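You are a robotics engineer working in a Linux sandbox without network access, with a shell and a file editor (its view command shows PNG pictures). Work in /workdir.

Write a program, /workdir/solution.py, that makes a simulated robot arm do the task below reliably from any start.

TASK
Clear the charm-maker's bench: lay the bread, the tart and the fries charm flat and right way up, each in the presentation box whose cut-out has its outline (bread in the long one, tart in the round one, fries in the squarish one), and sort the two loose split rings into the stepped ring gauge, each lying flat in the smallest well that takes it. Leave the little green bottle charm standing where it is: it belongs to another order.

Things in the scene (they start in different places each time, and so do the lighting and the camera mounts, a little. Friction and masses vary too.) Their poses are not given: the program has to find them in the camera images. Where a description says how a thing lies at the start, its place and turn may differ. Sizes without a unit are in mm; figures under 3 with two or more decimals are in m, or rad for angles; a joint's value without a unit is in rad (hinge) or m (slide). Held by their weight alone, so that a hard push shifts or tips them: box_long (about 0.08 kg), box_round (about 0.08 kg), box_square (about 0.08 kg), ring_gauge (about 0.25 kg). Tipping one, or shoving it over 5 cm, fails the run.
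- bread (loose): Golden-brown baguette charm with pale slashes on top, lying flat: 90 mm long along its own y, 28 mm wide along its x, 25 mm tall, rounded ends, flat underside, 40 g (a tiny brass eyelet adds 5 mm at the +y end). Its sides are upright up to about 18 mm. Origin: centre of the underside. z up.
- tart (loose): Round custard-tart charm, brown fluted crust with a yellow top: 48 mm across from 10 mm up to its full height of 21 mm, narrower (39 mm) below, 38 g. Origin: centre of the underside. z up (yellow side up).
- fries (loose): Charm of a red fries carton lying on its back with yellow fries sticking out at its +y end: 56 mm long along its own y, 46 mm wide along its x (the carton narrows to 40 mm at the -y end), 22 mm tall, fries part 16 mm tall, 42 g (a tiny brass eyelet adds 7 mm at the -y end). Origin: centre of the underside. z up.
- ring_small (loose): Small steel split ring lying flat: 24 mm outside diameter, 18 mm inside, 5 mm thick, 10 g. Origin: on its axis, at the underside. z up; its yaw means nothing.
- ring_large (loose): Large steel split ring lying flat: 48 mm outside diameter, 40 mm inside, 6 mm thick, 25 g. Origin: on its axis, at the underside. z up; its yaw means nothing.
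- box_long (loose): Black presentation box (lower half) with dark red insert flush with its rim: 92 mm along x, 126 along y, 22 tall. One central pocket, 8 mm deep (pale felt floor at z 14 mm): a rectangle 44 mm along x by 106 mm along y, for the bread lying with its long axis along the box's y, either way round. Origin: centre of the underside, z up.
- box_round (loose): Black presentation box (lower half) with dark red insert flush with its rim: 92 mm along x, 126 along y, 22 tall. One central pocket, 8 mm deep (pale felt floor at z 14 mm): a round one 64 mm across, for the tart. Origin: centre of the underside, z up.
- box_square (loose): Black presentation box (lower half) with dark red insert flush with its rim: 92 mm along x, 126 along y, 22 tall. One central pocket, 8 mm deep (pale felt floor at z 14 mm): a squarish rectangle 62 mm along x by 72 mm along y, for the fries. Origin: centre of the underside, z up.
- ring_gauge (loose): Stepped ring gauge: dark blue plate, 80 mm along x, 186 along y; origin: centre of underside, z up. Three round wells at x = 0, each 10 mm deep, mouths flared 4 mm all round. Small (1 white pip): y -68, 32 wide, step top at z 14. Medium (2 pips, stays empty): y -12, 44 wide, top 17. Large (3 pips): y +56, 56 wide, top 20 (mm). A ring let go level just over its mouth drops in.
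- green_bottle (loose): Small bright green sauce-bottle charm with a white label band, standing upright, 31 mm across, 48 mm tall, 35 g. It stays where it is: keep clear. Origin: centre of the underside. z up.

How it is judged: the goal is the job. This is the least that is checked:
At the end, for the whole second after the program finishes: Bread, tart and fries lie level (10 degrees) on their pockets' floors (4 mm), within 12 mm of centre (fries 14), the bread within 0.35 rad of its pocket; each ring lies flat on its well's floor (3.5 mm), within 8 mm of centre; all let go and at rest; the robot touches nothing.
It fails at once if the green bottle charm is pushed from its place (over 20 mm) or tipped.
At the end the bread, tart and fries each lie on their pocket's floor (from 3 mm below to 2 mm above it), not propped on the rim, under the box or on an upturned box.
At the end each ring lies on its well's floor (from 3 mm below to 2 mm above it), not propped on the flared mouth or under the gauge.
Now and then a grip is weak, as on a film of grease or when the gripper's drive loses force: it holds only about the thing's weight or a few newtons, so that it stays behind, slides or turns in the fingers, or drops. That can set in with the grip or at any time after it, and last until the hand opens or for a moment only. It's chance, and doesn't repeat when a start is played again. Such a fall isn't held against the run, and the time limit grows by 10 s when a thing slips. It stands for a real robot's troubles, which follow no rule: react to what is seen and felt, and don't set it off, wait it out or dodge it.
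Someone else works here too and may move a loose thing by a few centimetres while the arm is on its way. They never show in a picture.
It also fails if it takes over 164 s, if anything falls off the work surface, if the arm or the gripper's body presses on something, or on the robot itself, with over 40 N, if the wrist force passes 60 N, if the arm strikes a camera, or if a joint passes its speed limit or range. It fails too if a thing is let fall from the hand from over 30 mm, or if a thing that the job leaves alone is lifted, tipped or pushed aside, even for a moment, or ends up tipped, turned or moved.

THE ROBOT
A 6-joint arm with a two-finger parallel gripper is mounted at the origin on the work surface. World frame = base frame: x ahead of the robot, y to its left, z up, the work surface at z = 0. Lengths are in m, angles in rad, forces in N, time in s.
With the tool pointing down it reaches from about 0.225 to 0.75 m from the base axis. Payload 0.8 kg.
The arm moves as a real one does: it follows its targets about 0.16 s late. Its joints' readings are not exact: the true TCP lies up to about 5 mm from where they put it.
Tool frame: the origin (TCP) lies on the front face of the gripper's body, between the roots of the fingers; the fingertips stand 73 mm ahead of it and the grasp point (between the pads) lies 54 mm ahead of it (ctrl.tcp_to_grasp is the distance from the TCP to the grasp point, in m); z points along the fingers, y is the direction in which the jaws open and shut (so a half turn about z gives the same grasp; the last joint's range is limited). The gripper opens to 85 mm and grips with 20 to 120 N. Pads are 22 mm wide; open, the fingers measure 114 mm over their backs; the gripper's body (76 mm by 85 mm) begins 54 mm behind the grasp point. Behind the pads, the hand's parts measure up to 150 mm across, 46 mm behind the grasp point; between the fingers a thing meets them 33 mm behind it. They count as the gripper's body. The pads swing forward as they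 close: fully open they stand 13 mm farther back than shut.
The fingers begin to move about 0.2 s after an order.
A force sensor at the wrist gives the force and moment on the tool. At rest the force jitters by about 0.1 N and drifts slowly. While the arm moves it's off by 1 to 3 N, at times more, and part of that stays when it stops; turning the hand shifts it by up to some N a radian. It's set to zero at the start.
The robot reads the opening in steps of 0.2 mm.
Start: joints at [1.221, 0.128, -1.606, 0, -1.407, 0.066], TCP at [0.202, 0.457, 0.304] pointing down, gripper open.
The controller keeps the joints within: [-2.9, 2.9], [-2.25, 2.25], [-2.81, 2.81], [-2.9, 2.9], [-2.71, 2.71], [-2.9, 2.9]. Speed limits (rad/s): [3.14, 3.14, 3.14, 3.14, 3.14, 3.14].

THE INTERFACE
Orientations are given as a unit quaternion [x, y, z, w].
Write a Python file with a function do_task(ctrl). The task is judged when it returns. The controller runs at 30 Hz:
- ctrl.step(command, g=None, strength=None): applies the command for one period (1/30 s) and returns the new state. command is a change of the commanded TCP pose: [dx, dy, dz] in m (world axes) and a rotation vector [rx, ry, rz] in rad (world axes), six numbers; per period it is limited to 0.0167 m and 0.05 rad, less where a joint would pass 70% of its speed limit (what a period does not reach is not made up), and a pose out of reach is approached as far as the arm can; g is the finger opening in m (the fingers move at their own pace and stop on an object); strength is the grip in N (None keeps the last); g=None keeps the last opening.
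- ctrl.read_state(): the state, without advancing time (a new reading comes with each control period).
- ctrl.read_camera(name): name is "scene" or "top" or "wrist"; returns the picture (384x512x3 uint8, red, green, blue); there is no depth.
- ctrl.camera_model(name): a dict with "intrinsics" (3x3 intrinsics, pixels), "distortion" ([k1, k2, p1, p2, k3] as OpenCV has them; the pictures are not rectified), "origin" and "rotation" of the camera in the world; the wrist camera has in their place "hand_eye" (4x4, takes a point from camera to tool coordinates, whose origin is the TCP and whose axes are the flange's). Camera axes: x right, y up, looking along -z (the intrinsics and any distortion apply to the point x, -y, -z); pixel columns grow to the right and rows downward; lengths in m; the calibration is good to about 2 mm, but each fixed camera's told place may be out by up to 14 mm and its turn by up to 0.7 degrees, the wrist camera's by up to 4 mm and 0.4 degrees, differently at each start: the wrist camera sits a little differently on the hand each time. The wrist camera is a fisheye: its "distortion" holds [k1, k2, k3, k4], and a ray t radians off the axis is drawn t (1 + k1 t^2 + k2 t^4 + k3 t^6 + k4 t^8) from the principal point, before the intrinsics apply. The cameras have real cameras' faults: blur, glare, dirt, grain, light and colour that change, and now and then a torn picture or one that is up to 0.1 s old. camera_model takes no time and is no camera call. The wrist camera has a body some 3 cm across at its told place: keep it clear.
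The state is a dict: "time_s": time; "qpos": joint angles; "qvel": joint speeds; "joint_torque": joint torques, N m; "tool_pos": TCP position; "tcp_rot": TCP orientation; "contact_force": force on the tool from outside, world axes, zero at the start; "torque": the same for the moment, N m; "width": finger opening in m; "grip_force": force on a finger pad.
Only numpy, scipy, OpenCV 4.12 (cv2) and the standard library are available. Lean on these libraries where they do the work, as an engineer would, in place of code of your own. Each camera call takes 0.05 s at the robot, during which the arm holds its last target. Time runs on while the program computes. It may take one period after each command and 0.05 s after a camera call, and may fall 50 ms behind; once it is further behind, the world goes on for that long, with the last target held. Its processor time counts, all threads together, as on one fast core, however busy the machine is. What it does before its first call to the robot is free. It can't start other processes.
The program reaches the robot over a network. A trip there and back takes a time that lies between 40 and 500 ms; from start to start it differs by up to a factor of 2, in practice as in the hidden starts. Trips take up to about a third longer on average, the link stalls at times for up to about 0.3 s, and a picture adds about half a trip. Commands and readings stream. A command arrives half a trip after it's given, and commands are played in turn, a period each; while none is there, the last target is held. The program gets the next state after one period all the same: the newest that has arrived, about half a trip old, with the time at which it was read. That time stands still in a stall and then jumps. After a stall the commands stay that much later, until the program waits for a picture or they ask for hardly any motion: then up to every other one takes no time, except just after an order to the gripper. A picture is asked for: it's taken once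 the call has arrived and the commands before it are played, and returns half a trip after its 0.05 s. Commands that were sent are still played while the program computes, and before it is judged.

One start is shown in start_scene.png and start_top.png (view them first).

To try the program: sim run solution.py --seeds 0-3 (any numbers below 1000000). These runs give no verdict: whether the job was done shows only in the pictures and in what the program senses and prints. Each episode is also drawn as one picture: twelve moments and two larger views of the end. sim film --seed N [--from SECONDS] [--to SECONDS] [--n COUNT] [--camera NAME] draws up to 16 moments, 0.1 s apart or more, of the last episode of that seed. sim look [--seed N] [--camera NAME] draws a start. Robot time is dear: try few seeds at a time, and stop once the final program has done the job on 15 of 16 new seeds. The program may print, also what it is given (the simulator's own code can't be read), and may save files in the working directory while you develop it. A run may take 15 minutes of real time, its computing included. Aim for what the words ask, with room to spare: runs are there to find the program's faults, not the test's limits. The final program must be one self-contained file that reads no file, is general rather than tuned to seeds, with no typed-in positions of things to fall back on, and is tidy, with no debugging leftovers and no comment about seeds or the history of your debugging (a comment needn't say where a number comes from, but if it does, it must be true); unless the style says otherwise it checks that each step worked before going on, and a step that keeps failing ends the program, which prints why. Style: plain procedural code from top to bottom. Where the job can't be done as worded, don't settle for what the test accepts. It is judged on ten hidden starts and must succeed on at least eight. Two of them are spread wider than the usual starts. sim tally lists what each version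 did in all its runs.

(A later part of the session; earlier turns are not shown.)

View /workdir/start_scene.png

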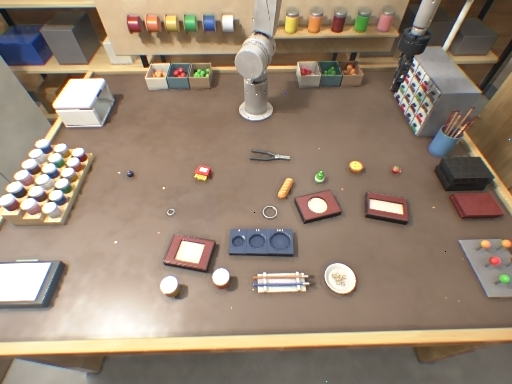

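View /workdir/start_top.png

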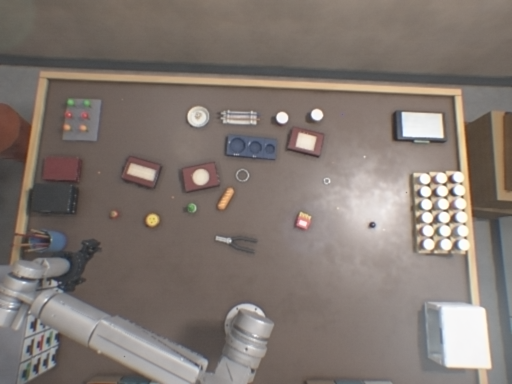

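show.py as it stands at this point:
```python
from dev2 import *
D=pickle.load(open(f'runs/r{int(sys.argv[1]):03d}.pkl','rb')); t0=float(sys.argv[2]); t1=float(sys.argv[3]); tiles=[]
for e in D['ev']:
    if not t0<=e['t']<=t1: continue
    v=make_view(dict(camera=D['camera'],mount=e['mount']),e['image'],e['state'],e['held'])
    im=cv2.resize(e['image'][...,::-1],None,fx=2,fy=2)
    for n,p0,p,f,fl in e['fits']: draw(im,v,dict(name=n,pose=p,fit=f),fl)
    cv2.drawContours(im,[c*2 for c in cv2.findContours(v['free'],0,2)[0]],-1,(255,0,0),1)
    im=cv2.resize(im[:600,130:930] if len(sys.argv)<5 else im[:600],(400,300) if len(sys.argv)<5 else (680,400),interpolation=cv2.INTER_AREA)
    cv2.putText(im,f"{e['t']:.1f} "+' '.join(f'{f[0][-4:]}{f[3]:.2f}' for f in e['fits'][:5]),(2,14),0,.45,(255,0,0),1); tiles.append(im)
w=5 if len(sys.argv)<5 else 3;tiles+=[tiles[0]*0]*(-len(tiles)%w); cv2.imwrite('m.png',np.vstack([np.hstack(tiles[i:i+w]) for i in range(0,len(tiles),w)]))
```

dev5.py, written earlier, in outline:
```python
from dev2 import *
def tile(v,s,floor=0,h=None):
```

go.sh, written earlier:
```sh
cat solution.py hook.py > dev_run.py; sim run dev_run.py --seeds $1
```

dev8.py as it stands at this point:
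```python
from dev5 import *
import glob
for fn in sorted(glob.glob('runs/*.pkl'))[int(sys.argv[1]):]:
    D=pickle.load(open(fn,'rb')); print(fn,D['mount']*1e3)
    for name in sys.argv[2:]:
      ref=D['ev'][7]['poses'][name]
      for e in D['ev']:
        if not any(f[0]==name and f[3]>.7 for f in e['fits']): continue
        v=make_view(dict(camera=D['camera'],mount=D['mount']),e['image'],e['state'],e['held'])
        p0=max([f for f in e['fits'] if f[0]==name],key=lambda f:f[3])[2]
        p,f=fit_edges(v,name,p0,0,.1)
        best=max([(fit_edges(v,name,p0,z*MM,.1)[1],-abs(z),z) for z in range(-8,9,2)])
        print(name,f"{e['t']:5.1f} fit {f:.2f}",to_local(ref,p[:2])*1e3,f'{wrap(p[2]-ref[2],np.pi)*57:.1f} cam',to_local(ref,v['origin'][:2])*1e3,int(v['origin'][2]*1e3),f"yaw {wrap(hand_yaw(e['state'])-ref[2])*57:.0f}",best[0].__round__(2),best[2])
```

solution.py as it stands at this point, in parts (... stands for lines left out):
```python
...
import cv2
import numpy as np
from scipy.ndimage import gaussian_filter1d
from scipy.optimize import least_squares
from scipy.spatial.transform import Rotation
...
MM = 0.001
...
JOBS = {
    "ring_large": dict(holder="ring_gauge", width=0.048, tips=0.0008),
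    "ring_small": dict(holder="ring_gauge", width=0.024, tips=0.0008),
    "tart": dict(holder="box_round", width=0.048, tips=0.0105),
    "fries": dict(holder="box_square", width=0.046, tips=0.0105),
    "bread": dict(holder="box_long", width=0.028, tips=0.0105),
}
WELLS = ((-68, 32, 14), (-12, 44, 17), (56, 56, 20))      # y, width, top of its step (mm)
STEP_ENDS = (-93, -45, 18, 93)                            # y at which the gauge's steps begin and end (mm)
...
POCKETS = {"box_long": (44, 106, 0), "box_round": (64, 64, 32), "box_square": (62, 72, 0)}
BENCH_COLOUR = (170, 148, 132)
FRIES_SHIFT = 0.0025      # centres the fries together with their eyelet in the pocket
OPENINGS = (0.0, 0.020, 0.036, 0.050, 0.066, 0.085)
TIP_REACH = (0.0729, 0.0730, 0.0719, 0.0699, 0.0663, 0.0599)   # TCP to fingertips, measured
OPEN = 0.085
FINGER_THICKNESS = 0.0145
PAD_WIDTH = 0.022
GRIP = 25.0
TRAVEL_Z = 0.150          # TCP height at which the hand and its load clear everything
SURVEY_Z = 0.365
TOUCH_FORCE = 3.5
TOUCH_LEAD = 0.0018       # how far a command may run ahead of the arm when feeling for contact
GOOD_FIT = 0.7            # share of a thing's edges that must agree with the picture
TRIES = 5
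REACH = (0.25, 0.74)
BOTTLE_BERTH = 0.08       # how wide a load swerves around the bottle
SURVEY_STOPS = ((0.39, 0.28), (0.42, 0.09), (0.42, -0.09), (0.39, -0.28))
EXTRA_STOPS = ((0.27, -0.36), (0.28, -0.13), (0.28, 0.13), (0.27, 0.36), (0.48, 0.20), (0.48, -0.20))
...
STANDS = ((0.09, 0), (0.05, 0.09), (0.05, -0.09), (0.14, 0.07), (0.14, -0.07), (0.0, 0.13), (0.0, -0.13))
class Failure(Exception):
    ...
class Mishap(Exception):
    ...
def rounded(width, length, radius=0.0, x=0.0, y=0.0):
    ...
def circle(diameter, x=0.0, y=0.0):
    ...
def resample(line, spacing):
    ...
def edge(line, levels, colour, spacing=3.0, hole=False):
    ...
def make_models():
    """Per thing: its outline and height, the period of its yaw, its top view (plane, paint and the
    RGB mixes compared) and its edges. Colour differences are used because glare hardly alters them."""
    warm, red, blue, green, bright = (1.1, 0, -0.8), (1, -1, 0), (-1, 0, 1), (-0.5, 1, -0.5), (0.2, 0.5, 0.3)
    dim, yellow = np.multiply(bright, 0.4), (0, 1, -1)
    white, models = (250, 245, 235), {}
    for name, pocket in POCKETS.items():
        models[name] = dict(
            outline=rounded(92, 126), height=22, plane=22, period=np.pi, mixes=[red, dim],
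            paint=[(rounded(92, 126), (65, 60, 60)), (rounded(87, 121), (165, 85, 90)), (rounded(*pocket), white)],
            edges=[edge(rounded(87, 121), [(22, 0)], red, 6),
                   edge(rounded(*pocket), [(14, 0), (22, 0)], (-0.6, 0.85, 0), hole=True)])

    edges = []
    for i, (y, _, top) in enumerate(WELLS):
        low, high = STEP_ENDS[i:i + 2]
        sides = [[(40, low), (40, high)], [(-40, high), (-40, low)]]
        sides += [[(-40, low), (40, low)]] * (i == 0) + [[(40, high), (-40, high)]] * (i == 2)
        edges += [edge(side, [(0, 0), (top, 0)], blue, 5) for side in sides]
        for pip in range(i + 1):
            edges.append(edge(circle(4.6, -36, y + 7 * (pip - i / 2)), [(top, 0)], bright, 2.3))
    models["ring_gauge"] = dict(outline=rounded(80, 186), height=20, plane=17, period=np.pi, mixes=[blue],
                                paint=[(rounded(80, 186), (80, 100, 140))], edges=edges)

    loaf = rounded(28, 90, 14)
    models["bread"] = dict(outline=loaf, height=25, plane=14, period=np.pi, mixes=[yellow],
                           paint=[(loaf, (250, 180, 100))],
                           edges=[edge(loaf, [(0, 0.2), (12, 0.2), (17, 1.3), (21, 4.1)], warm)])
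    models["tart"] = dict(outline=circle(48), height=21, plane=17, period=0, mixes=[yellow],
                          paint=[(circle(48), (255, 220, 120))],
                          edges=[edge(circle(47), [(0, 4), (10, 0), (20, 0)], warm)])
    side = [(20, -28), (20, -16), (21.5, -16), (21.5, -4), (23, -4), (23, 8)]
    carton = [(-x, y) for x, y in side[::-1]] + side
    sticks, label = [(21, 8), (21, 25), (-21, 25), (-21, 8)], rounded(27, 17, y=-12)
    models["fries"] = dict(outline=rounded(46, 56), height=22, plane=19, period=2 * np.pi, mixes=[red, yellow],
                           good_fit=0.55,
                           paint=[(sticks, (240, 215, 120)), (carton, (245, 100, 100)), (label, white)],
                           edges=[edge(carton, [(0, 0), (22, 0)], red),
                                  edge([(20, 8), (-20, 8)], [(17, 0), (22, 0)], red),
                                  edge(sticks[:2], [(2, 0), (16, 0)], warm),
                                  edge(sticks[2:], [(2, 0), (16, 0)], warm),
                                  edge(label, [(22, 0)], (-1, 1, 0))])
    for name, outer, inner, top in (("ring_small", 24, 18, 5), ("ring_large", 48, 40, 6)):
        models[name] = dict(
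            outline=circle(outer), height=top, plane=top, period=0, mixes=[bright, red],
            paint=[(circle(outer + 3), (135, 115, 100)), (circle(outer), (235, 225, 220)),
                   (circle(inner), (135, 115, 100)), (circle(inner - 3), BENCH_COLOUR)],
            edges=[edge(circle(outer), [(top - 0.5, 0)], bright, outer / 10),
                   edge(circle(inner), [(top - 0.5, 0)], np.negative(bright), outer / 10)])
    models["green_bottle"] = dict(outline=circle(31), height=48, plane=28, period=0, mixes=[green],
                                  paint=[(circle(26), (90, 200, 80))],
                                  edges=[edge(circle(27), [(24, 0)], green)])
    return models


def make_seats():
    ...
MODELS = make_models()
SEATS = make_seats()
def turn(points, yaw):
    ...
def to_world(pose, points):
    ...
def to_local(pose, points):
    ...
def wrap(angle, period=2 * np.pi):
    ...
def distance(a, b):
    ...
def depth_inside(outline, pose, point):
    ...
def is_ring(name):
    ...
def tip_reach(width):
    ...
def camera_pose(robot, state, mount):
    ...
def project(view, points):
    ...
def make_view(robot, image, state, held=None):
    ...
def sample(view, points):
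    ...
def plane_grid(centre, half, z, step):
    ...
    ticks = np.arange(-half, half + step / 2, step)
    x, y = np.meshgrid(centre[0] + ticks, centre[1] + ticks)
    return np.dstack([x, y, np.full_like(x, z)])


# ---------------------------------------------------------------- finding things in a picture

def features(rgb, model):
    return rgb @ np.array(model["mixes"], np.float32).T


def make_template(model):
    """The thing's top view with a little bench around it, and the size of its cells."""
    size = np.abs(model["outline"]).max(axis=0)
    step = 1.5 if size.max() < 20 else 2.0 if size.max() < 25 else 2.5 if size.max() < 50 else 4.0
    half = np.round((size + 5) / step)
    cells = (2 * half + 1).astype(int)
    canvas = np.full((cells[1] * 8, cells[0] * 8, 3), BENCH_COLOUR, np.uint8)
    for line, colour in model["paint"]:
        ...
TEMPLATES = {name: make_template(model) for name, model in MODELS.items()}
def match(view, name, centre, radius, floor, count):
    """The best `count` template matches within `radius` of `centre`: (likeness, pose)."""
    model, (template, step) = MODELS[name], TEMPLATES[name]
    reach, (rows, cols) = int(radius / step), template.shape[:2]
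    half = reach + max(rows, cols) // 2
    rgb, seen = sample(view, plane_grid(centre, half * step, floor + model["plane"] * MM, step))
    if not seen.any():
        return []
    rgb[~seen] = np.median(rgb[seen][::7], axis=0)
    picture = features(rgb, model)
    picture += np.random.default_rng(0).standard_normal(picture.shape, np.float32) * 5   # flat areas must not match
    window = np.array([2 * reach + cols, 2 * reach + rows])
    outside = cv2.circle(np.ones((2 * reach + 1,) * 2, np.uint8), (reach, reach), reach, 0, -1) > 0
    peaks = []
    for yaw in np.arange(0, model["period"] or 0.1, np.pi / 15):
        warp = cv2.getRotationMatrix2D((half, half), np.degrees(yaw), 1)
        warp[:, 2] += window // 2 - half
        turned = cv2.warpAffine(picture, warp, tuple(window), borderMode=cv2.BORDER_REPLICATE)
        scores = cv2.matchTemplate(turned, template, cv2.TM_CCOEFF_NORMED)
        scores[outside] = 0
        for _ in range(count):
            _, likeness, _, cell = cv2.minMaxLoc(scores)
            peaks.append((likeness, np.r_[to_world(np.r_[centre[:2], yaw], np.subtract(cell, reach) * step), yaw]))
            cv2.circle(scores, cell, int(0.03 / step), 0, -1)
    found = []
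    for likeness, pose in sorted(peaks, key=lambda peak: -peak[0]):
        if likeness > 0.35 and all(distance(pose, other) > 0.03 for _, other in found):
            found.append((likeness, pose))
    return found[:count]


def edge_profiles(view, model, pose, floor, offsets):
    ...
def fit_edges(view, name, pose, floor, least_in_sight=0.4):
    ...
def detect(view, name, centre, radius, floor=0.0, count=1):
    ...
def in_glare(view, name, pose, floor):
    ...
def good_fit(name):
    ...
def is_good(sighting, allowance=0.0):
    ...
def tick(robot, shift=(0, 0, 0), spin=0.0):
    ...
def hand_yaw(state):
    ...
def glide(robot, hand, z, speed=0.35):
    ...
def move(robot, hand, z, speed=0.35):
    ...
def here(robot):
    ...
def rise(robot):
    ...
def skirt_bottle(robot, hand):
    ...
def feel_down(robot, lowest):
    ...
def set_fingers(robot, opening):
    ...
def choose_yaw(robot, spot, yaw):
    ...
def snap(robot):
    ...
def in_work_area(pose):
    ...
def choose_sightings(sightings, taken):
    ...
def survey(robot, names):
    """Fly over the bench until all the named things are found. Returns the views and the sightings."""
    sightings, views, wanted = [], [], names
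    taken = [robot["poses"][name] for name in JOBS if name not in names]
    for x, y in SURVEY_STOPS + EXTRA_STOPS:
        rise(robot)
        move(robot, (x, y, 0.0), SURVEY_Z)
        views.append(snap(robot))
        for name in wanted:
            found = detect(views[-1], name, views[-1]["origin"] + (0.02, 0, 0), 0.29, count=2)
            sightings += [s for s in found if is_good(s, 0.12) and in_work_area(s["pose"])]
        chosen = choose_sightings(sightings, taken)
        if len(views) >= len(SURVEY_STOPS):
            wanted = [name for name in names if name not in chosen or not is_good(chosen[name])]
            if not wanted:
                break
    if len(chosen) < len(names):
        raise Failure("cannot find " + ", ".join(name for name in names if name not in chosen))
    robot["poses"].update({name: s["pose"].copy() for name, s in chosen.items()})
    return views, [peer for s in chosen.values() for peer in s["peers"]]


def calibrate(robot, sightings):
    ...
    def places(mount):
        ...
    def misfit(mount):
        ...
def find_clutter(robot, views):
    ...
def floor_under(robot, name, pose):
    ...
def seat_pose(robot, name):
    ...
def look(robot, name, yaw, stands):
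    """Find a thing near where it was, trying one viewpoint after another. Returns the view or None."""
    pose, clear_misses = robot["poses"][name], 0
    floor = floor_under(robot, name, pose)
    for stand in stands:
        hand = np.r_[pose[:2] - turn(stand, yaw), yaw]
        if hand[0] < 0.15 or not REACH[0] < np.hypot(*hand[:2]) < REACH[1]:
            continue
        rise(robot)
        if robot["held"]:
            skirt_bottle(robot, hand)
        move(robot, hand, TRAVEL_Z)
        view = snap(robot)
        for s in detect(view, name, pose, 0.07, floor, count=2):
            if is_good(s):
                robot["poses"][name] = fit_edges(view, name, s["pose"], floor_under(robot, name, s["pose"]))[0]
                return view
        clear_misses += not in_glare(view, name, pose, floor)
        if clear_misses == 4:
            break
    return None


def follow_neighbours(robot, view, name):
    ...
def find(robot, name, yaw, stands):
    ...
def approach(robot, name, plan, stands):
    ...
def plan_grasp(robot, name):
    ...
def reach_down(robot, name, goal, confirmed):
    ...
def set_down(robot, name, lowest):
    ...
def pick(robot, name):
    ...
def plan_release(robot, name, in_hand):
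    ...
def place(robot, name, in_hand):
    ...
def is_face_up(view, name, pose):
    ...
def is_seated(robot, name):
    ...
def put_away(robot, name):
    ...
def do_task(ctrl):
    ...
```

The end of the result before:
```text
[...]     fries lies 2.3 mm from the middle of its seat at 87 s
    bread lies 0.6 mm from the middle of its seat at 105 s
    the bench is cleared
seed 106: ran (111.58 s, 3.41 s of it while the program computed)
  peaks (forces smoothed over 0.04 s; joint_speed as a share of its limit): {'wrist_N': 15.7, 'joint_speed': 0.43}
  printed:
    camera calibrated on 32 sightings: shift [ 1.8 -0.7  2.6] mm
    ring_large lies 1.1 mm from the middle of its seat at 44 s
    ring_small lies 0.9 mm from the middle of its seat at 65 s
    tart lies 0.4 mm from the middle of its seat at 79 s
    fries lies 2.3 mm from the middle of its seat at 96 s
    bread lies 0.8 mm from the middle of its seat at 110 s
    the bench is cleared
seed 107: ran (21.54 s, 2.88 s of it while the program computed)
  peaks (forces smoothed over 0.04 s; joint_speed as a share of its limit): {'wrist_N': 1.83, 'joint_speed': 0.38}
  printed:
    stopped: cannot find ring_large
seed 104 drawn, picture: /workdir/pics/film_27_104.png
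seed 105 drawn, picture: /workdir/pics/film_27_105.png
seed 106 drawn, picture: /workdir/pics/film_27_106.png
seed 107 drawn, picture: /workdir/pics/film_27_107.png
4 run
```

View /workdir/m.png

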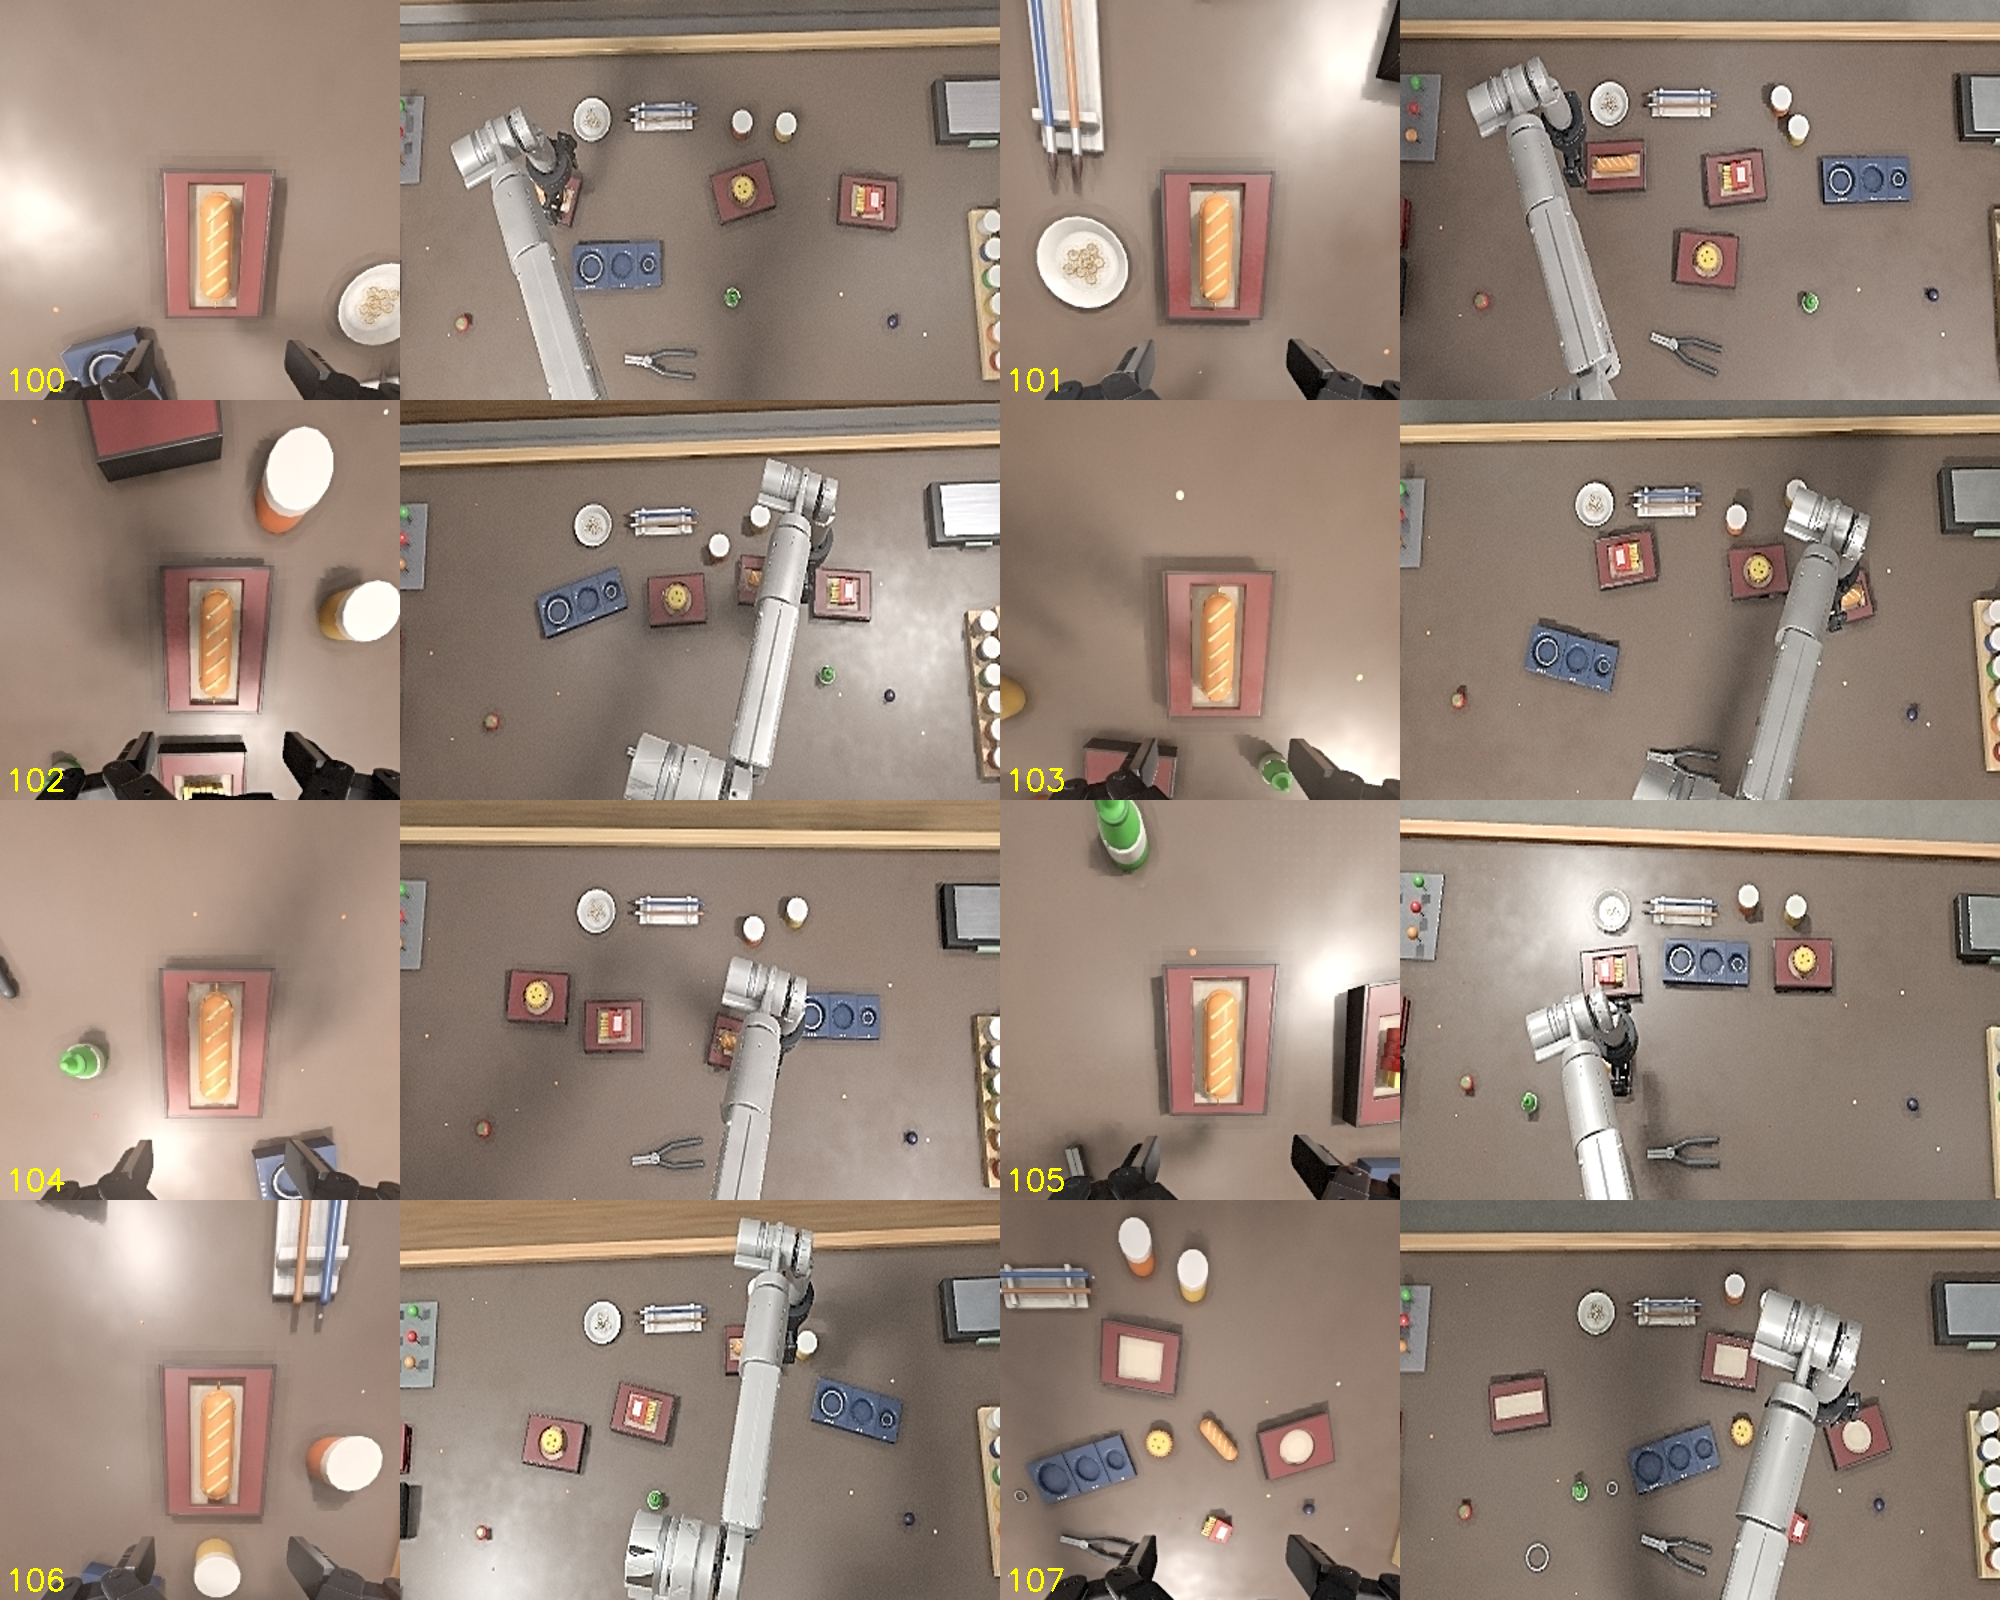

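```bash
cd /workdir; sh go.sh 107; python3 show.py 15 0 38 w; python3 - <<'E'
from dev5 import *
D=pickle.load(open('runs/r015.pkl','rb'))
for e in D['ev']:
    v=make_view(dict(camera=D['camera'],mount=D['mount']),e['image'],e['state'])
    print(e['t'],[(round(s['likeness'],2),round(s['fit'],2),s['pose']*1e3) for s in detect(v,'ring_large',v['origin']+(.02,0,0),.29,count=2)])
E
```

View /workdir/m.png

```text
seed 107: ran (20.97 s, 2.45 s of it while the program computed)
  peaks (forces smoothed over 0.04 s; joint_speed as a share of its limit): {'wrist_N': 1.73, 'joint_speed': 0.38}
  printed:
    stopped: cannot find ring_large
    runs/r015.pkl
seed 107 drawn, picture: /workdir/pics/film_28_107.png
1 run
1.7917 []
4.0333 []
6.1583 []
8.225 []
10.0833 []
11.6917 []
13.5583 [(0.38, 1.0, array([305.3, 331.8,   0. ]))]
15.2333 []
17.275 []
19.575 []
```

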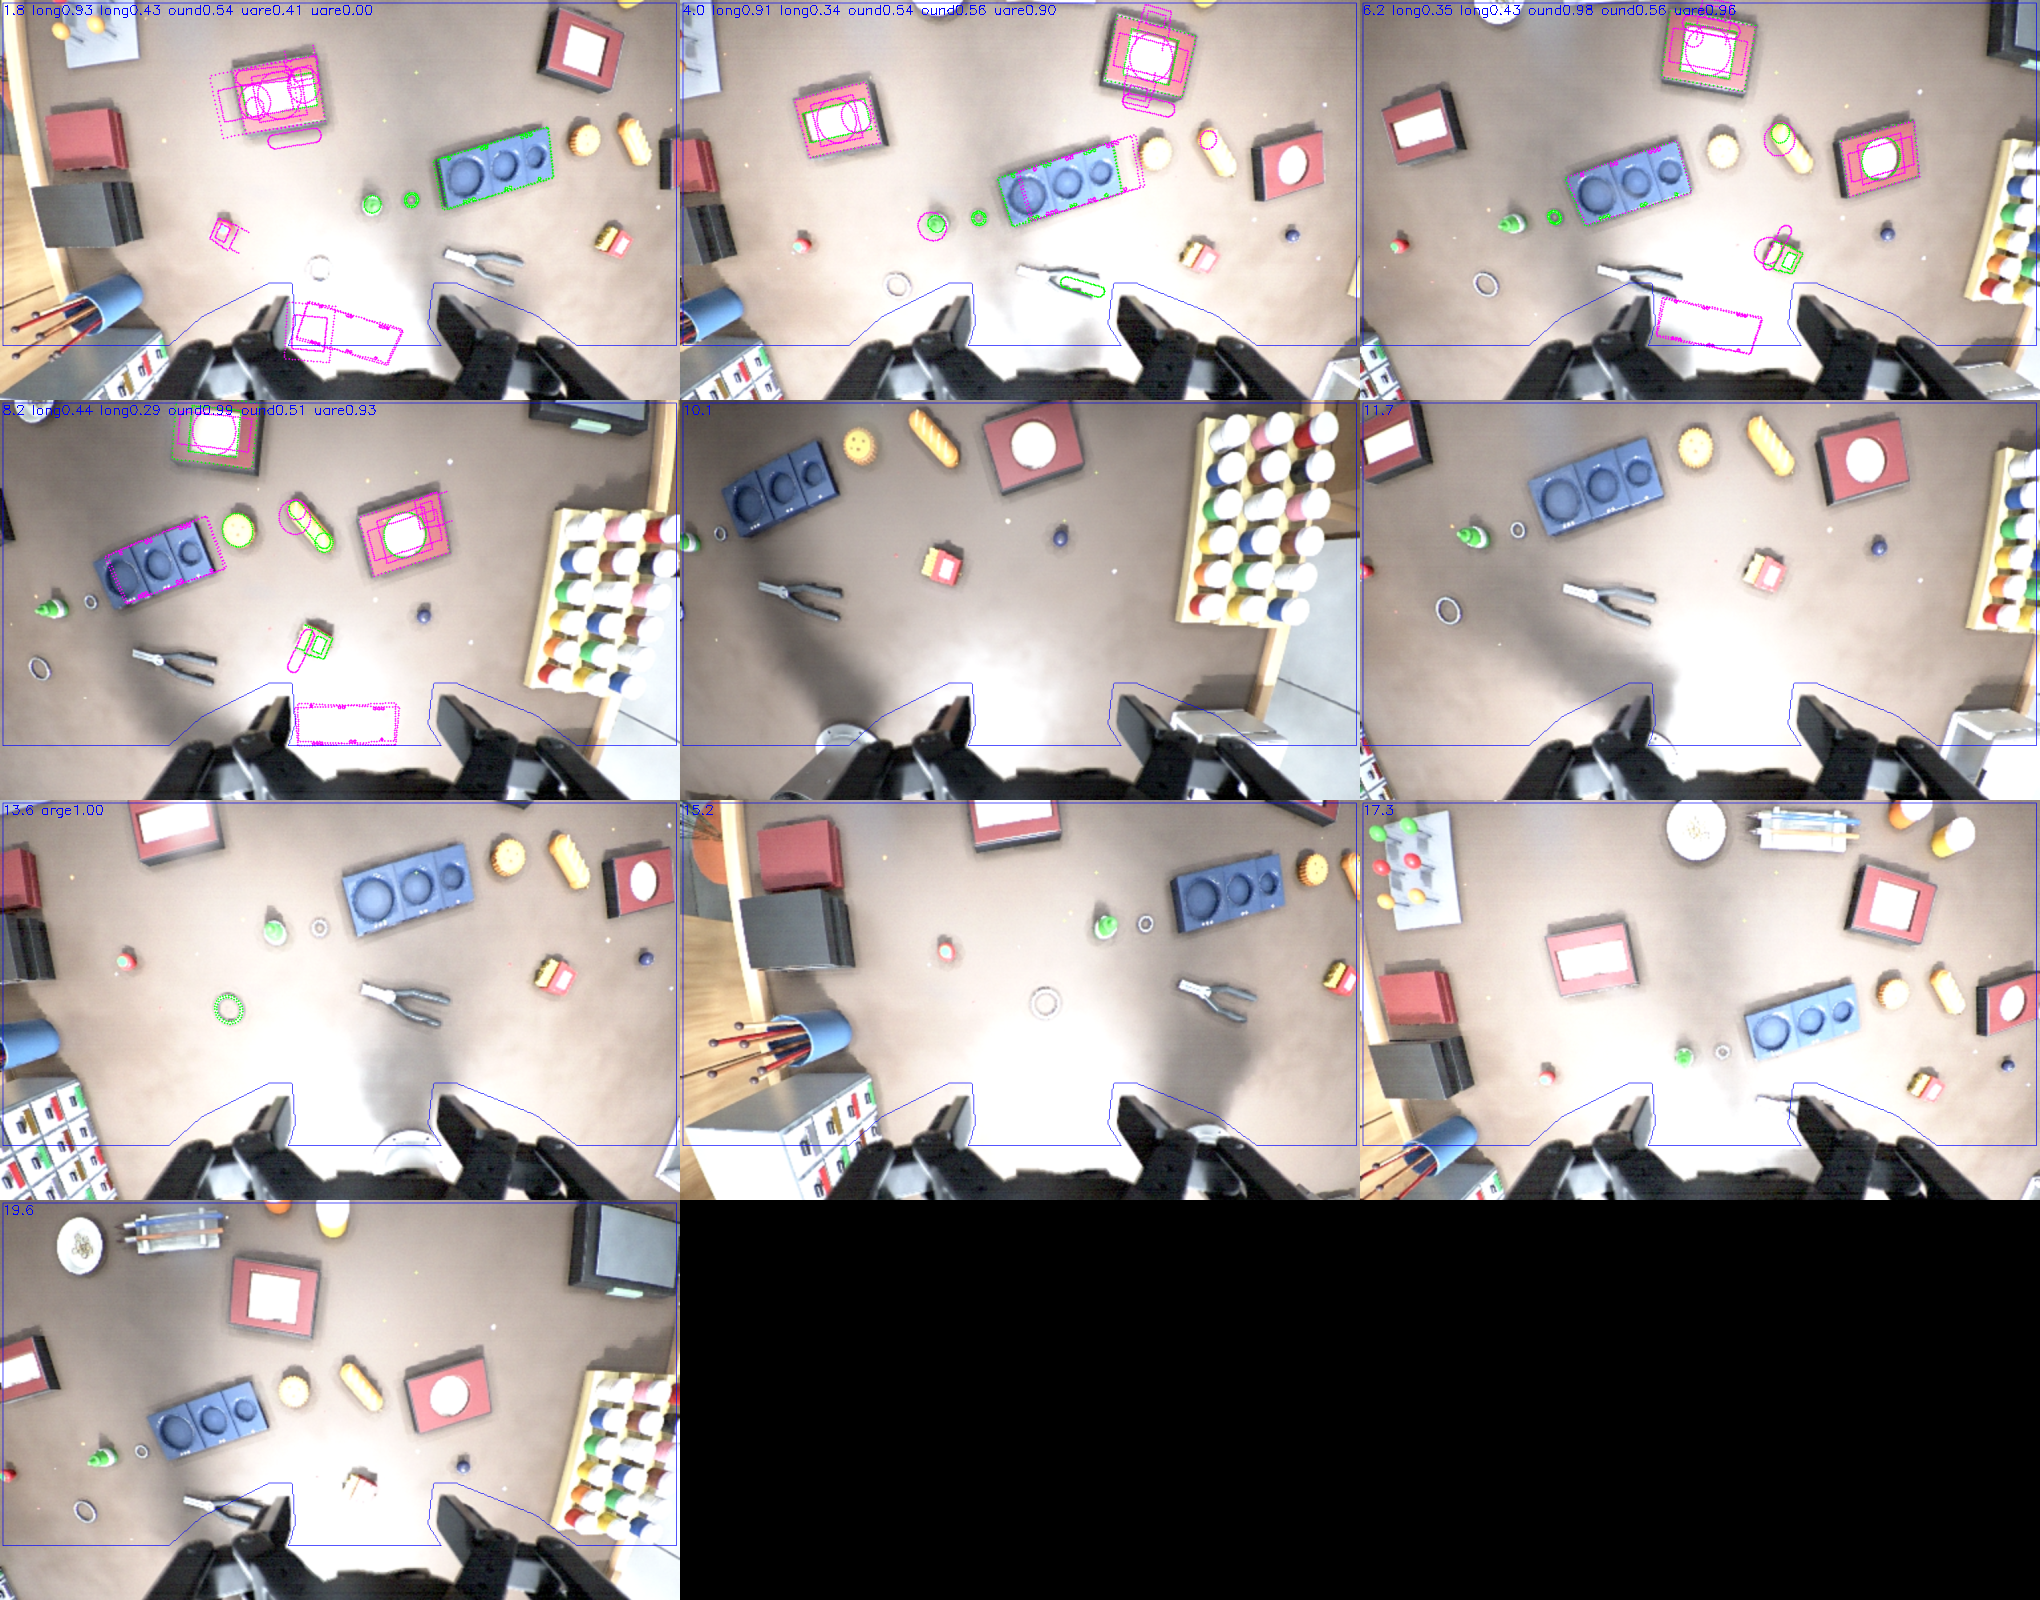

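```bash
cd /workdir; cat > bench.py <<'E'
from dev5 import *
import glob, solution as S, collections
from multiprocessing import Pool
def one(fn):
    D=pickle.load(open(fn,'rb')); ev=D['ev']
    truth=next((e['poses'] for e in ev if e['poses']),None)
    if fn.endswith('015.pkl'): truth=dict(ring_large=np.array([.305,.332,0]),tart=np.array([.515,-.108,0]))
    if truth is None: return []
    out=[]
    for e in ev[:4]:
        v=make_view(dict(camera=D['camera'],mount=np.zeros(8)),e['image'],e['state'])
        for n in NAMES:
            if n not in truth: continue
            for s in detect(v,n,v['origin']+(.02,0,0),RAD,count=CNT):
                if in_work_area(s['pose']): out.append((fn[-7:-4],n,distance(s['pose'],truth[n])<.015,s['likeness'],s['fit'],is_good(s),is_good(s,.12)))
            out.append((fn[-7:-4],n,True,0,0,False,False))
    return out
def run(tag,names,rad=.29,cnt=2):
    global NAMES,RAD,CNT; NAMES,RAD,CNT=names,rad,cnt
    for n in names: TEMPLATES[n]=make_template(MODELS[n])
    with Pool(4) as p: R=sum(p.map(one,sorted(glob.glob('runs/*.pkl'))),[])
    for n in names:
        r=[x for x in R if x[1]==n]; c=collections.Counter({x[0]:0 for x in r}); c.update(x[0] for x in r if x[2] and x[5])
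        print(tag,n,'good views per run',''.join(str(c[k]) for k in sorted(c)),'low true',sorted((round(x[3],2),round(x[4],2)) for x in r if x[2] and x[4]>.7)[:4],'worst false',sorted(((round(x[3],2),round(x[4],2)) for x in r if not x[2]),key=lambda a:-a[1])[:3])
if __name__=='__main__': run('base',list(MODELS))
E
OMP_NUM_THREADS=1 python3 bench.py
cp solution.py sol_v1.py
python3 - <<'E'
s=open('solution.py').read()
def rep(a,b):
    global s
    assert s.count(a)==1,(s.count(a),a); s=s.replace(a,b)
rep('''def features(rgb, model):
    return rgb @ np.array(model["mixes"], np.float32).T
''','''def features(rgb, model):
    """The channels a thing is matched in; for a thin one only their fine detail, without the glare's slope."""
    picture = rgb @ np.array(model["mixes"], np.float32).T
    if model.get("thin"):
        picture -= cv2.GaussianBlur(picture, (0, 0), 2).reshape(picture.shape)
    return picture
''')
rep("np.float32) * 5   #","np.float32) * 2   #")
rep("mixes=[bright, red],\n","mixes=[bright], thin=True,\n")
rep("likeness > 0.35","likeness > 0.25")
open('solution.py','w').write(s)
E
cat > b2.py <<'E'
import bench; from bench import *
run('new',list(MODELS))
run('r.36',['ring_small','ring_large','tart','bread','fries'],.36,3)
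for m in ([(.3,.7,-1)],[(0,1,-1),(.06,.15,.09)],[(0,1,-1),(.04,.1,.06)]):
    for n in ('tart','bread'): MODELS[n]['mixes']=m
    run(str(m),['tart','bread'],.33,3)
E
OMP_NUM_THREADS=1 python3 b2.py
```

```text
base box_long good views per run 22323231332213 low true [(0.74, 0.98), (0.77, 0.93), (0.79, 0.88), (0.84, 0.82)] worst false [(0.37, 0.51), (0.58, 0.5), (0.56, 0.5)]
base box_round good views per run 23333332323122 low true [(0.49, 0.82), (0.66, 0.86), (0.68, 0.87), (0.69, 0.95)] worst false [(0.81, 0.68), (0.79, 0.68), (0.84, 0.67)]
base box_square good views per run 32122321222223 low true [(0.53, 0.89), (0.59, 0.79), (0.7, 0.92), (0.78, 0.91)] worst false [(0.76, 0.61), (0.63, 0.59), (0.73, 0.59)]
base ring_gauge good views per run 12132123122312 low true [(0.74, 0.9), (0.74, 0.94), (0.75, 0.96), (0.75, 0.96)] worst false [(0.54, 0.57), (0.53, 0.54), (0.49, 0.52)]
base bread good views per run 32223233213322 low true [(0.6, 0.79), (0.63, 0.86), (0.71, 0.89), (0.72, 0.81)] worst false [(0.46, 0.63), (0.47, 0.57), (0.53, 0.53)]
base tart good views per run 131321312133210 low true [(0.69, 0.88), (0.69, 1.0), (0.72, 0.96), (0.74, 0.88)] worst false [(0.54, 1.0), (0.58, 0.53), (0.5, 0.47)]
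base fries good views per run 31232321231212 low true [(0.64, 0.88), (0.65, 0.86), (0.66, 0.96), (0.68, 0.79)] worst false [(0.5, 0.37), (0.46, 0.37), (0.5, 0.36)]
base ring_small good views per run 22223213322322 low true [(0.6, 1.0), (0.61, 1.0), (0.64, 1.0), (0.69, 1.0)] worst false []
base ring_large good views per run 331323231022330 low true [(0.45, 1.0), (0.57, 1.0), (0.59, 0.98), (0.59, 1.0)] worst false [(0.36, 0.72), (0.39, 0.67), (0.41, 0.54)]
base green_bottle good views per run 12222232233223 low true [(0.82, 0.86), (0.83, 0.82), (0.84, 0.82), (0.86, 0.79)] worst false [(0.68, 0.75), (0.64, 0.75), (0.69, 0.75)]
new box_long good views per run 22323231332213 low true [(0.75, 0.98), (0.78, 0.93), (0.79, 0.88), (0.84, 0.98)] worst false [(0.37, 0.51), (0.58, 0.5), (0.57, 0.5)]
new box_round good views per run 23333332323122 low true [(0.5, 0.82), (0.67, 0.86), (0.69, 0.87), (0.7, 0.95)] worst false [(0.82, 0.68), (0.8, 0.68), (0.84, 0.67)]
new box_square good views per run 32122321222223 low true [(0.54, 0.89), (0.6, 0.79), (0.7, 0.92), (0.79, 0.91)] worst false [(0.76, 0.61), (0.64, 0.59), (0.74, 0.59)]
new ring_gauge good views per run 12132123122312 low true [(0.76, 0.9), (0.76, 0.94), (0.76, 0.96), (0.76, 0.96)] worst false [(0.55, 0.57), (0.53, 0.54), (0.49, 0.52)]
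new bread good views per run 32223233113322 low true [(0.61, 0.79), (0.63, 0.86), (0.72, 0.89), (0.73, 0.81)] worst false [(0.47, 0.57), (0.53, 0.53), (0.48, 0.53)]
new tart good views per run 131321312133210 low true [(0.7, 1.0), (0.72, 0.88), (0.74, 0.96), (0.75, 0.88)] worst false [(0.55, 1.0), (0.59, 0.53), (0.65, 0.47)]
new fries good views per run 31232321231212 low true [(0.65, 0.88), (0.66, 0.86), (0.66, 0.96), (0.68, 0.79)] worst false [(0.51, 0.37), (0.5, 0.36), (0.49, 0.34)]
new ring_small good views per run 22223213322322 low true [(0.68, 1.0), (0.7, 1.0), (0.7, 1.0), (0.71, 1.0)] worst false [(0.34, 0.8), (0.37, 0.7), (0.3, 0.7)]
new ring_large good views per run 331323331122330 low true [(0.63, 0.75), (0.65, 1.0), (0.71, 1.0), (0.75, 1.0)] worst false [(0.49, 0.72), (0.5, 0.67), (0.51, 0.67)]
new green_bottle good views per run 12222232233223 low true [(0.83, 0.86), (0.84, 0.82), (0.85, 0.82), (0.87, 0.79)] worst false [(0.7, 0.75), (0.67, 0.75), (0.71, 0.75)]
r.36 ring_small good views per run 32233323323332 low true [(0.67, 1.0), (0.68, 1.0), (0.7, 1.0), (0.71, 1.0)] worst false [(0.34, 0.8), (0.32, 0.74), (0.33, 0.7)]
r.36 ring_large good views per run 431333342222431 low true [(0.54, 0.88), (0.58, 0.88), (0.62, 0.75), (0.65, 1.0)] worst false [(0.48, 0.72), (0.49, 0.67), (0.5, 0.67)]
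r.36 tart good views per run 241322412133220 low true [(0.7, 1.0), (0.72, 0.88), (0.74, 0.96), (0.75, 0.88)] worst false [(0.55, 1.0), (0.53, 0.67), (0.64, 0.57)]
r.36 bread good views per run 32224233214322 low true [(0.61, 0.79), (0.63, 0.86), (0.65, 0.97), (0.72, 0.89)] worst false [(0.5, 0.66), (0.52, 0.63), (0.56, 0.6)]
r.36 fries good views per run 32343422231223 low true [(0.58, 0.7), (0.65, 0.88), (0.66, 0.86), (0.68, 0.79)] worst false [(0.61, 0.44), (0.5, 0.42), (0.5, 0.37)]
[(0.3, 0.7, -1)] tart good views per run 241222312133120 low true [(0.59, 0.88), (0.62, 0.96), (0.64, 0.98), (0.75, 1.0)] worst false [(0.64, 0.57), (0.75, 0.49), (0.68, 0.47)]
[(0.3, 0.7, -1)] bread good views per run 12224233004322 low true [(0.71, 0.99), (0.72, 0.94), (0.72, 0.99), (0.76, 1.0)] worst false [(0.69, 0.84), (0.73, 0.83), (0.72, 0.81)]
[(0, 1, -1), (0.06, 0.15, 0.09)] tart good views per run 241322312133220 low true [(0.44, 0.76), (0.64, 0.88), (0.67, 0.96), (0.68, 1.0)] worst false [(0.53, 1.0), (0.48, 0.57), (0.57, 0.53)]
[(0, 1, -1), (0.06, 0.15, 0.09)] bread good views per run 32224233214322 low true [(0.51, 0.79), (0.57, 0.97), (0.6, 0.86), (0.66, 0.81)] worst false [(0.46, 0.65), (0.44, 0.63), (0.47, 0.63)]
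[(0, 1, -1), (0.04, 0.1, 0.06)] tart good views per run 241322412133220 low true [(0.45, 0.76), (0.67, 0.88), (0.68, 1.0), (0.7, 0.96)] worst false [(0.53, 1.0), (0.52, 0.57), (0.58, 0.53)]
[(0, 1, -1), (0.04, 0.1, 0.06)] bread good views per run 32224233214322 low true [(0.56, 0.79), (0.61, 0.97), (0.62, 0.86), (0.69, 0.81)] worst false [(0.48, 0.65), (0.45, 0.63), (0.49, 0.6)]
```

```bash
cd /workdir; python3 - <<'E'
s=open('solution.py').read()
def rep(a,b):
    global s
    assert s.count(a)==1,(s.count(a),a); s=s.replace(a,b)
rep("(0.02, 0, 0), 0.29, count=2","(0.02, 0, 0), 0.36, count=3")
rep("thin=True,","thin=True, good_fit=0.8,")
open('solution.py','w').write(s)
E
cat > b3.py <<'E'
from dev5 import *
import glob,collections
from scipy.optimize import minimize
R=collections.defaultdict(list)
for fn in sorted(glob.glob('runs/*.pkl')):
    D=pickle.load(open(fn,'rb'))
    for e in D['ev']:
        if not e['mount'].any() or abs(e['state']['tool_pos'][2]-.15)>.002 or not e['fits']: continue
        n=e['fits'][0][0]; _,_,p,f,fl=max([x for x in e['fits'] if x[0]==n],key=lambda x:x[3])
        if f<.7: continue
        v=make_view(dict(camera=D['camera'],mount=e['mount']),e['image'],e['state'],e['held'])
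        g=[s for s in detect(v,n,p+(.01,.01,0),.07,fl,2) if is_good(s)]
        R[n].append((g[0]['likeness'],g[0]['fit'],distance(g[0]['pose'],p)*1e3) if g else (0,0,0))
for n,r in R.items(): r=np.array(r); print(n,len(r),'missed',(r[:,0]==0).sum(),'min',r[r[:,0]>0].min(0)[:2]*100,'max shift',r[:,2].max())
D=pickle.load(open('runs/r000.pkl','rb')); vs=[make_view(dict(camera=D['camera'],mount=e['mount']),e['image'],e['state']) for e in D['ev'] if abs(e['t']-61.8)<.1 or abs(e['t']-67.6)<.1 or abs(e['t']-93.6)<.1 or abs(e['t']-99.6)<.1]
for (a,b),pa,pb in (((0,1),(330,199),(323,226)),((2,3),(57,165),(62,195))):
    rays=[]
    for v,p in ((vs[a],pa),(vs[b],pb)):
        u=cv2.fisheye.undistortPoints(np.array([[[p[0]+65.,p[1]]]]),v['intrinsics'],v['distortion'])[0,0]; d=v['axes']@np.r_[u,1]; rays.append((v['origin'],d))
    t=np.linalg.lstsq(np.c_[rays[0][1],-rays[1][1]],rays[1][0]-rays[0][0],rcond=None)[0]; print('jar top',(rays[0][0]+t[0]*rays[0][1])*1e3)
E
python3 b3.py
```

```text
ring_large 30 missed 0 min [ 77. 100.] max shift 0.002951037954080645
ring_gauge 30 missed 0 min [64.2 90.6] max shift 0.00824136662181129
ring_small 29 missed 0 min [ 65.1 100. ] max shift 0.004289395576083664
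tart 31 missed 0 min [56.8 75.5] max shift 0.4290349917034896
box_round 14 missed 0 min [71.7 91.1] max shift 0.3268463314411089
fries 33 missed 0 min [61.3 75.8] max shift 0.5499501822622506
box_square 14 missed 0 min [71.4 70.9] max shift 0.19754010976961
bread 32 missed 3 min [57.5 78.6] max shift 0.6331307331443359
box_long 14 missed 0 min [55.5 77.7] max shift 0.35071640666190085
jar top [738.3 -89.5  43.1]
jar top [ 740.  -233.3   31.9]
```

```bash
cd /workdir; cat > b4.py <<'E'
from dev5 import *
import glob
T=[]
for fn in sorted(glob.glob('runs/*.pkl')):
    D=pickle.load(open(fn,'rb'))
    for e in D['ev']:
        if not e['mount'].any() or abs(e['state']['tool_pos'][2]-.15)>.002 or not e['fits'] or e['fits'][0][0]!='bread': continue
        n,_,p,f,fl=max([x for x in e['fits'] if x[0]=='bread'],key=lambda x:x[3])
        v=make_view(dict(camera=D['camera'],mount=e['mount']),e['image'],e['state'],e['held'])
        g=detect(v,n,p+(.01,.01,0),.07,fl,2)
        if g and (not is_good(g[0]) or g[0]['fit']<.85): g[0]['tag']=f"{fn[-6:-4]} {e['t']:.0f} {f:.2f}"; T.append(tile(v,g[0],fl))
sheet(T,'m.png',6)
E
python3 b4.py
```

View /workdir/m.png

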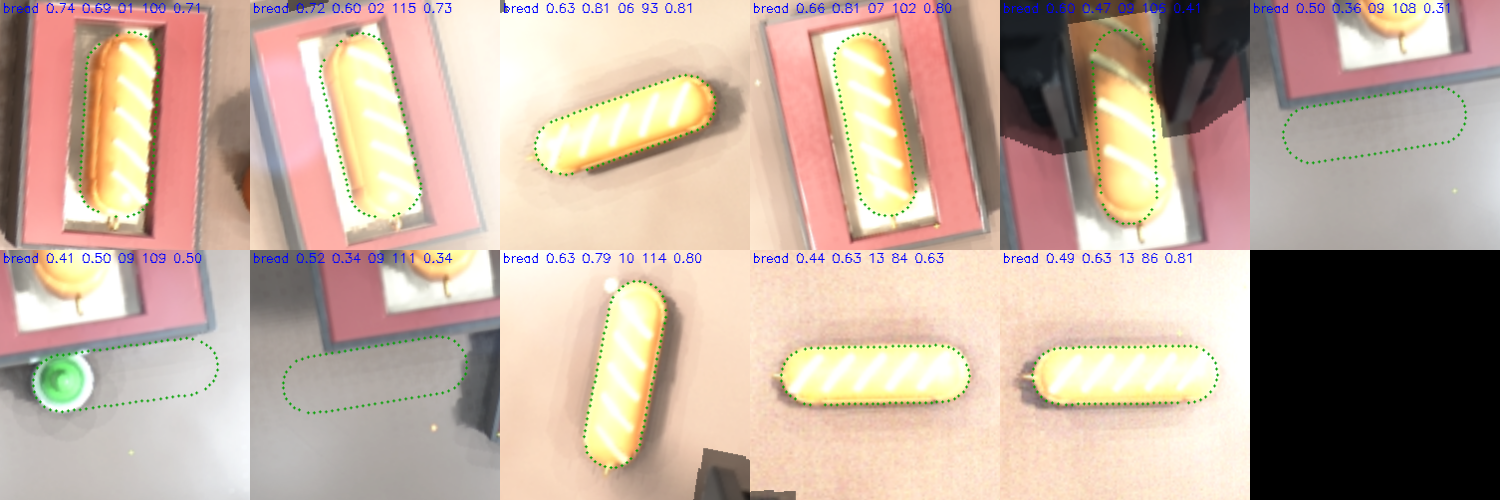

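```bash
cd /workdir; python3 - <<'E'
s=open('solution.py').read()
def rep(a,b):
    global s
    assert s.count(a)==1,(s.count(a),a); s=s.replace(a,b)
rep('''    """Find a thing near where it was, trying one viewpoint after another. Returns the view or None."""
    pose, clear_misses = robot["poses"][name], 0
''','''    """Find a thing near where it was, trying one viewpoint after another. Returns the view or None.

    A charm's soft outline may fit less well, provided that two viewpoints agree on its place."""
    pose, clear_misses, faint = robot["poses"][name], 0, []
''')
rep('''            if is_good(s):
                robot["poses"][name] = fit_edges(view, name, s["pose"], floor_under(robot, name, s["pose"]))[0]
                return view
''','''            if is_good(s) or (is_good(s, ALLOWANCE) and any(distance(s["pose"], spot) < 0.003 for spot in faint)):
                robot["poses"][name] = fit_edges(view, name, s["pose"], floor_under(robot, name, s["pose"]))[0]
                return view
            if is_good(s, ALLOWANCE) and name in JOBS and not is_ring(name):
                faint.append(s["pose"])
                break
''')
rep("is_good(s, 0.12)","is_good(s, ALLOWANCE)")
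rep("TRIES = 5\n","ALLOWANCE = 0.12          # how much less will do for a sighting that is checked again\nTRIES = 5\n")
open('solution.py','w').write(s)
E
sim run solution.py --seeds 107; sim run solution.py --seeds 200-203
```

```text
seed 107: ran (104.42 s, 4.26 s of it while the program computed)
  peaks (forces smoothed over 0.04 s; joint_speed as a share of its limit): {'wrist_N': 14.73, 'joint_speed': 0.43}
  printed:
    camera calibrated on 32 sightings: shift [ 2.4 -0.7  0. ] mm
    ring_large lies 1.9 mm from the middle of its seat at 42 s
    ring_small lies 1.4 mm from the middle of its seat at 57 s
    tart lies 1.0 mm from the middle of its seat at 74 s
    fries lies 2.3 mm from the middle of its seat at 87 s
    bread lies 0.4 mm from the middle of its seat at 103 s
    the bench is cleared
seed 107 drawn, picture: /workdir/pics/film_29_107.png
1 run
seed 200: ran (123.47 s, 4.33 s of it while the program computed)
  peaks (forces smoothed over 0.04 s; joint_speed as a share of its limit): {'wrist_N': 14.28, 'joint_speed': 0.63}
  printed:
    camera calibrated on 29 sightings: shift [ 0.2  1.1 -0.7] mm
    ring_large lies 1.7 mm from the middle of its seat at 41 s
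    ring_small: it slipped out of the fingers
    ring_small lies 2.5 mm from the middle of its seat at 64 s
    tart lies 1.7 mm from the middle of its seat at 86 s
    fries lies 1.5 mm from the middle of its seat at 108 s
    bread lies 1.3 mm from the middle of its seat at 122 s
    the bench is cleared
seed 201: ran (107.72 s, 4.34 s of it while the program computed)
  peaks (forces smoothed over 0.04 s; joint_speed as a share of its limit): {'wrist_N': 15.64, 'joint_speed': 0.48}
  printed:
    camera calibrated on 32 sightings: shift [ 2.5  0.4 -1. ] mm
    ring_large lies 0.2 mm from the middle of its seat at 41 s
    ring_small lies 0.4 mm from the middle of its seat at 58 s
    tart lies 0.4 mm from the middle of its seat at 75 s
    fries lies 2.3 mm from the middle of its seat at 90 s
    bread lies 1.3 mm from the middle of its seat at 106 s
    the bench is cleared
seed 202: ran (106.07 s, 4.48 s of it while the program computed)
  peaks (forces smoothed over 0.04 s; joint_speed as a share of its limit): {'wrist_N': 13.22, 'joint_speed': 0.5}
  printed:
    camera calibrated on 41 sightings: shift [ 4.7  1.2 -0.2] mm
    ring_large lies 1.3 mm from the middle of its seat at 33 s
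    ring_small lies 0.8 mm from the middle of its seat at 49 s
    tart lies 1.0 mm from the middle of its seat at 71 s
    fries lies 2.9 mm from the middle of its seat at 87 s
    bread lies 1.2 mm from the middle of its seat at 105 s
    the bench is cleared
seed 203: ran (115.49 s, 4.36 s of it while the program computed)
  peaks (forces smoothed over 0.04 s; joint_speed as a share of its limit): {'wrist_N': 11.32, 'joint_speed': 0.54}; upsets: ['bread was moved 23 mm at 19.5 s']
  printed:
    camera calibrated on 34 sightings: shift [ 3.2 -0.4 -2.5] mm
    ring_large lies 0.8 mm from the middle of its seat at 38 s
    ring_small: the grip was weak, so it was put back
    ring_small lies 2.3 mm from the middle of its seat at 66 s
    tart lies 0.4 mm from the middle of its seat at 83 s
    fries lies 2.8 mm from the middle of its seat at 98 s
    bread lies 0.3 mm from the middle of its seat at 114 s
    the bench is cleared
seed 200 drawn, picture: /workdir/pics/film_33_200.png
seed 201 drawn, picture: /workdir/pics/film_33_201.png
seed 202 drawn, picture: /workdir/pics/film_33_202.png
seed 203 drawn, picture: /workdir/pics/film_33_203.png
4 run
```

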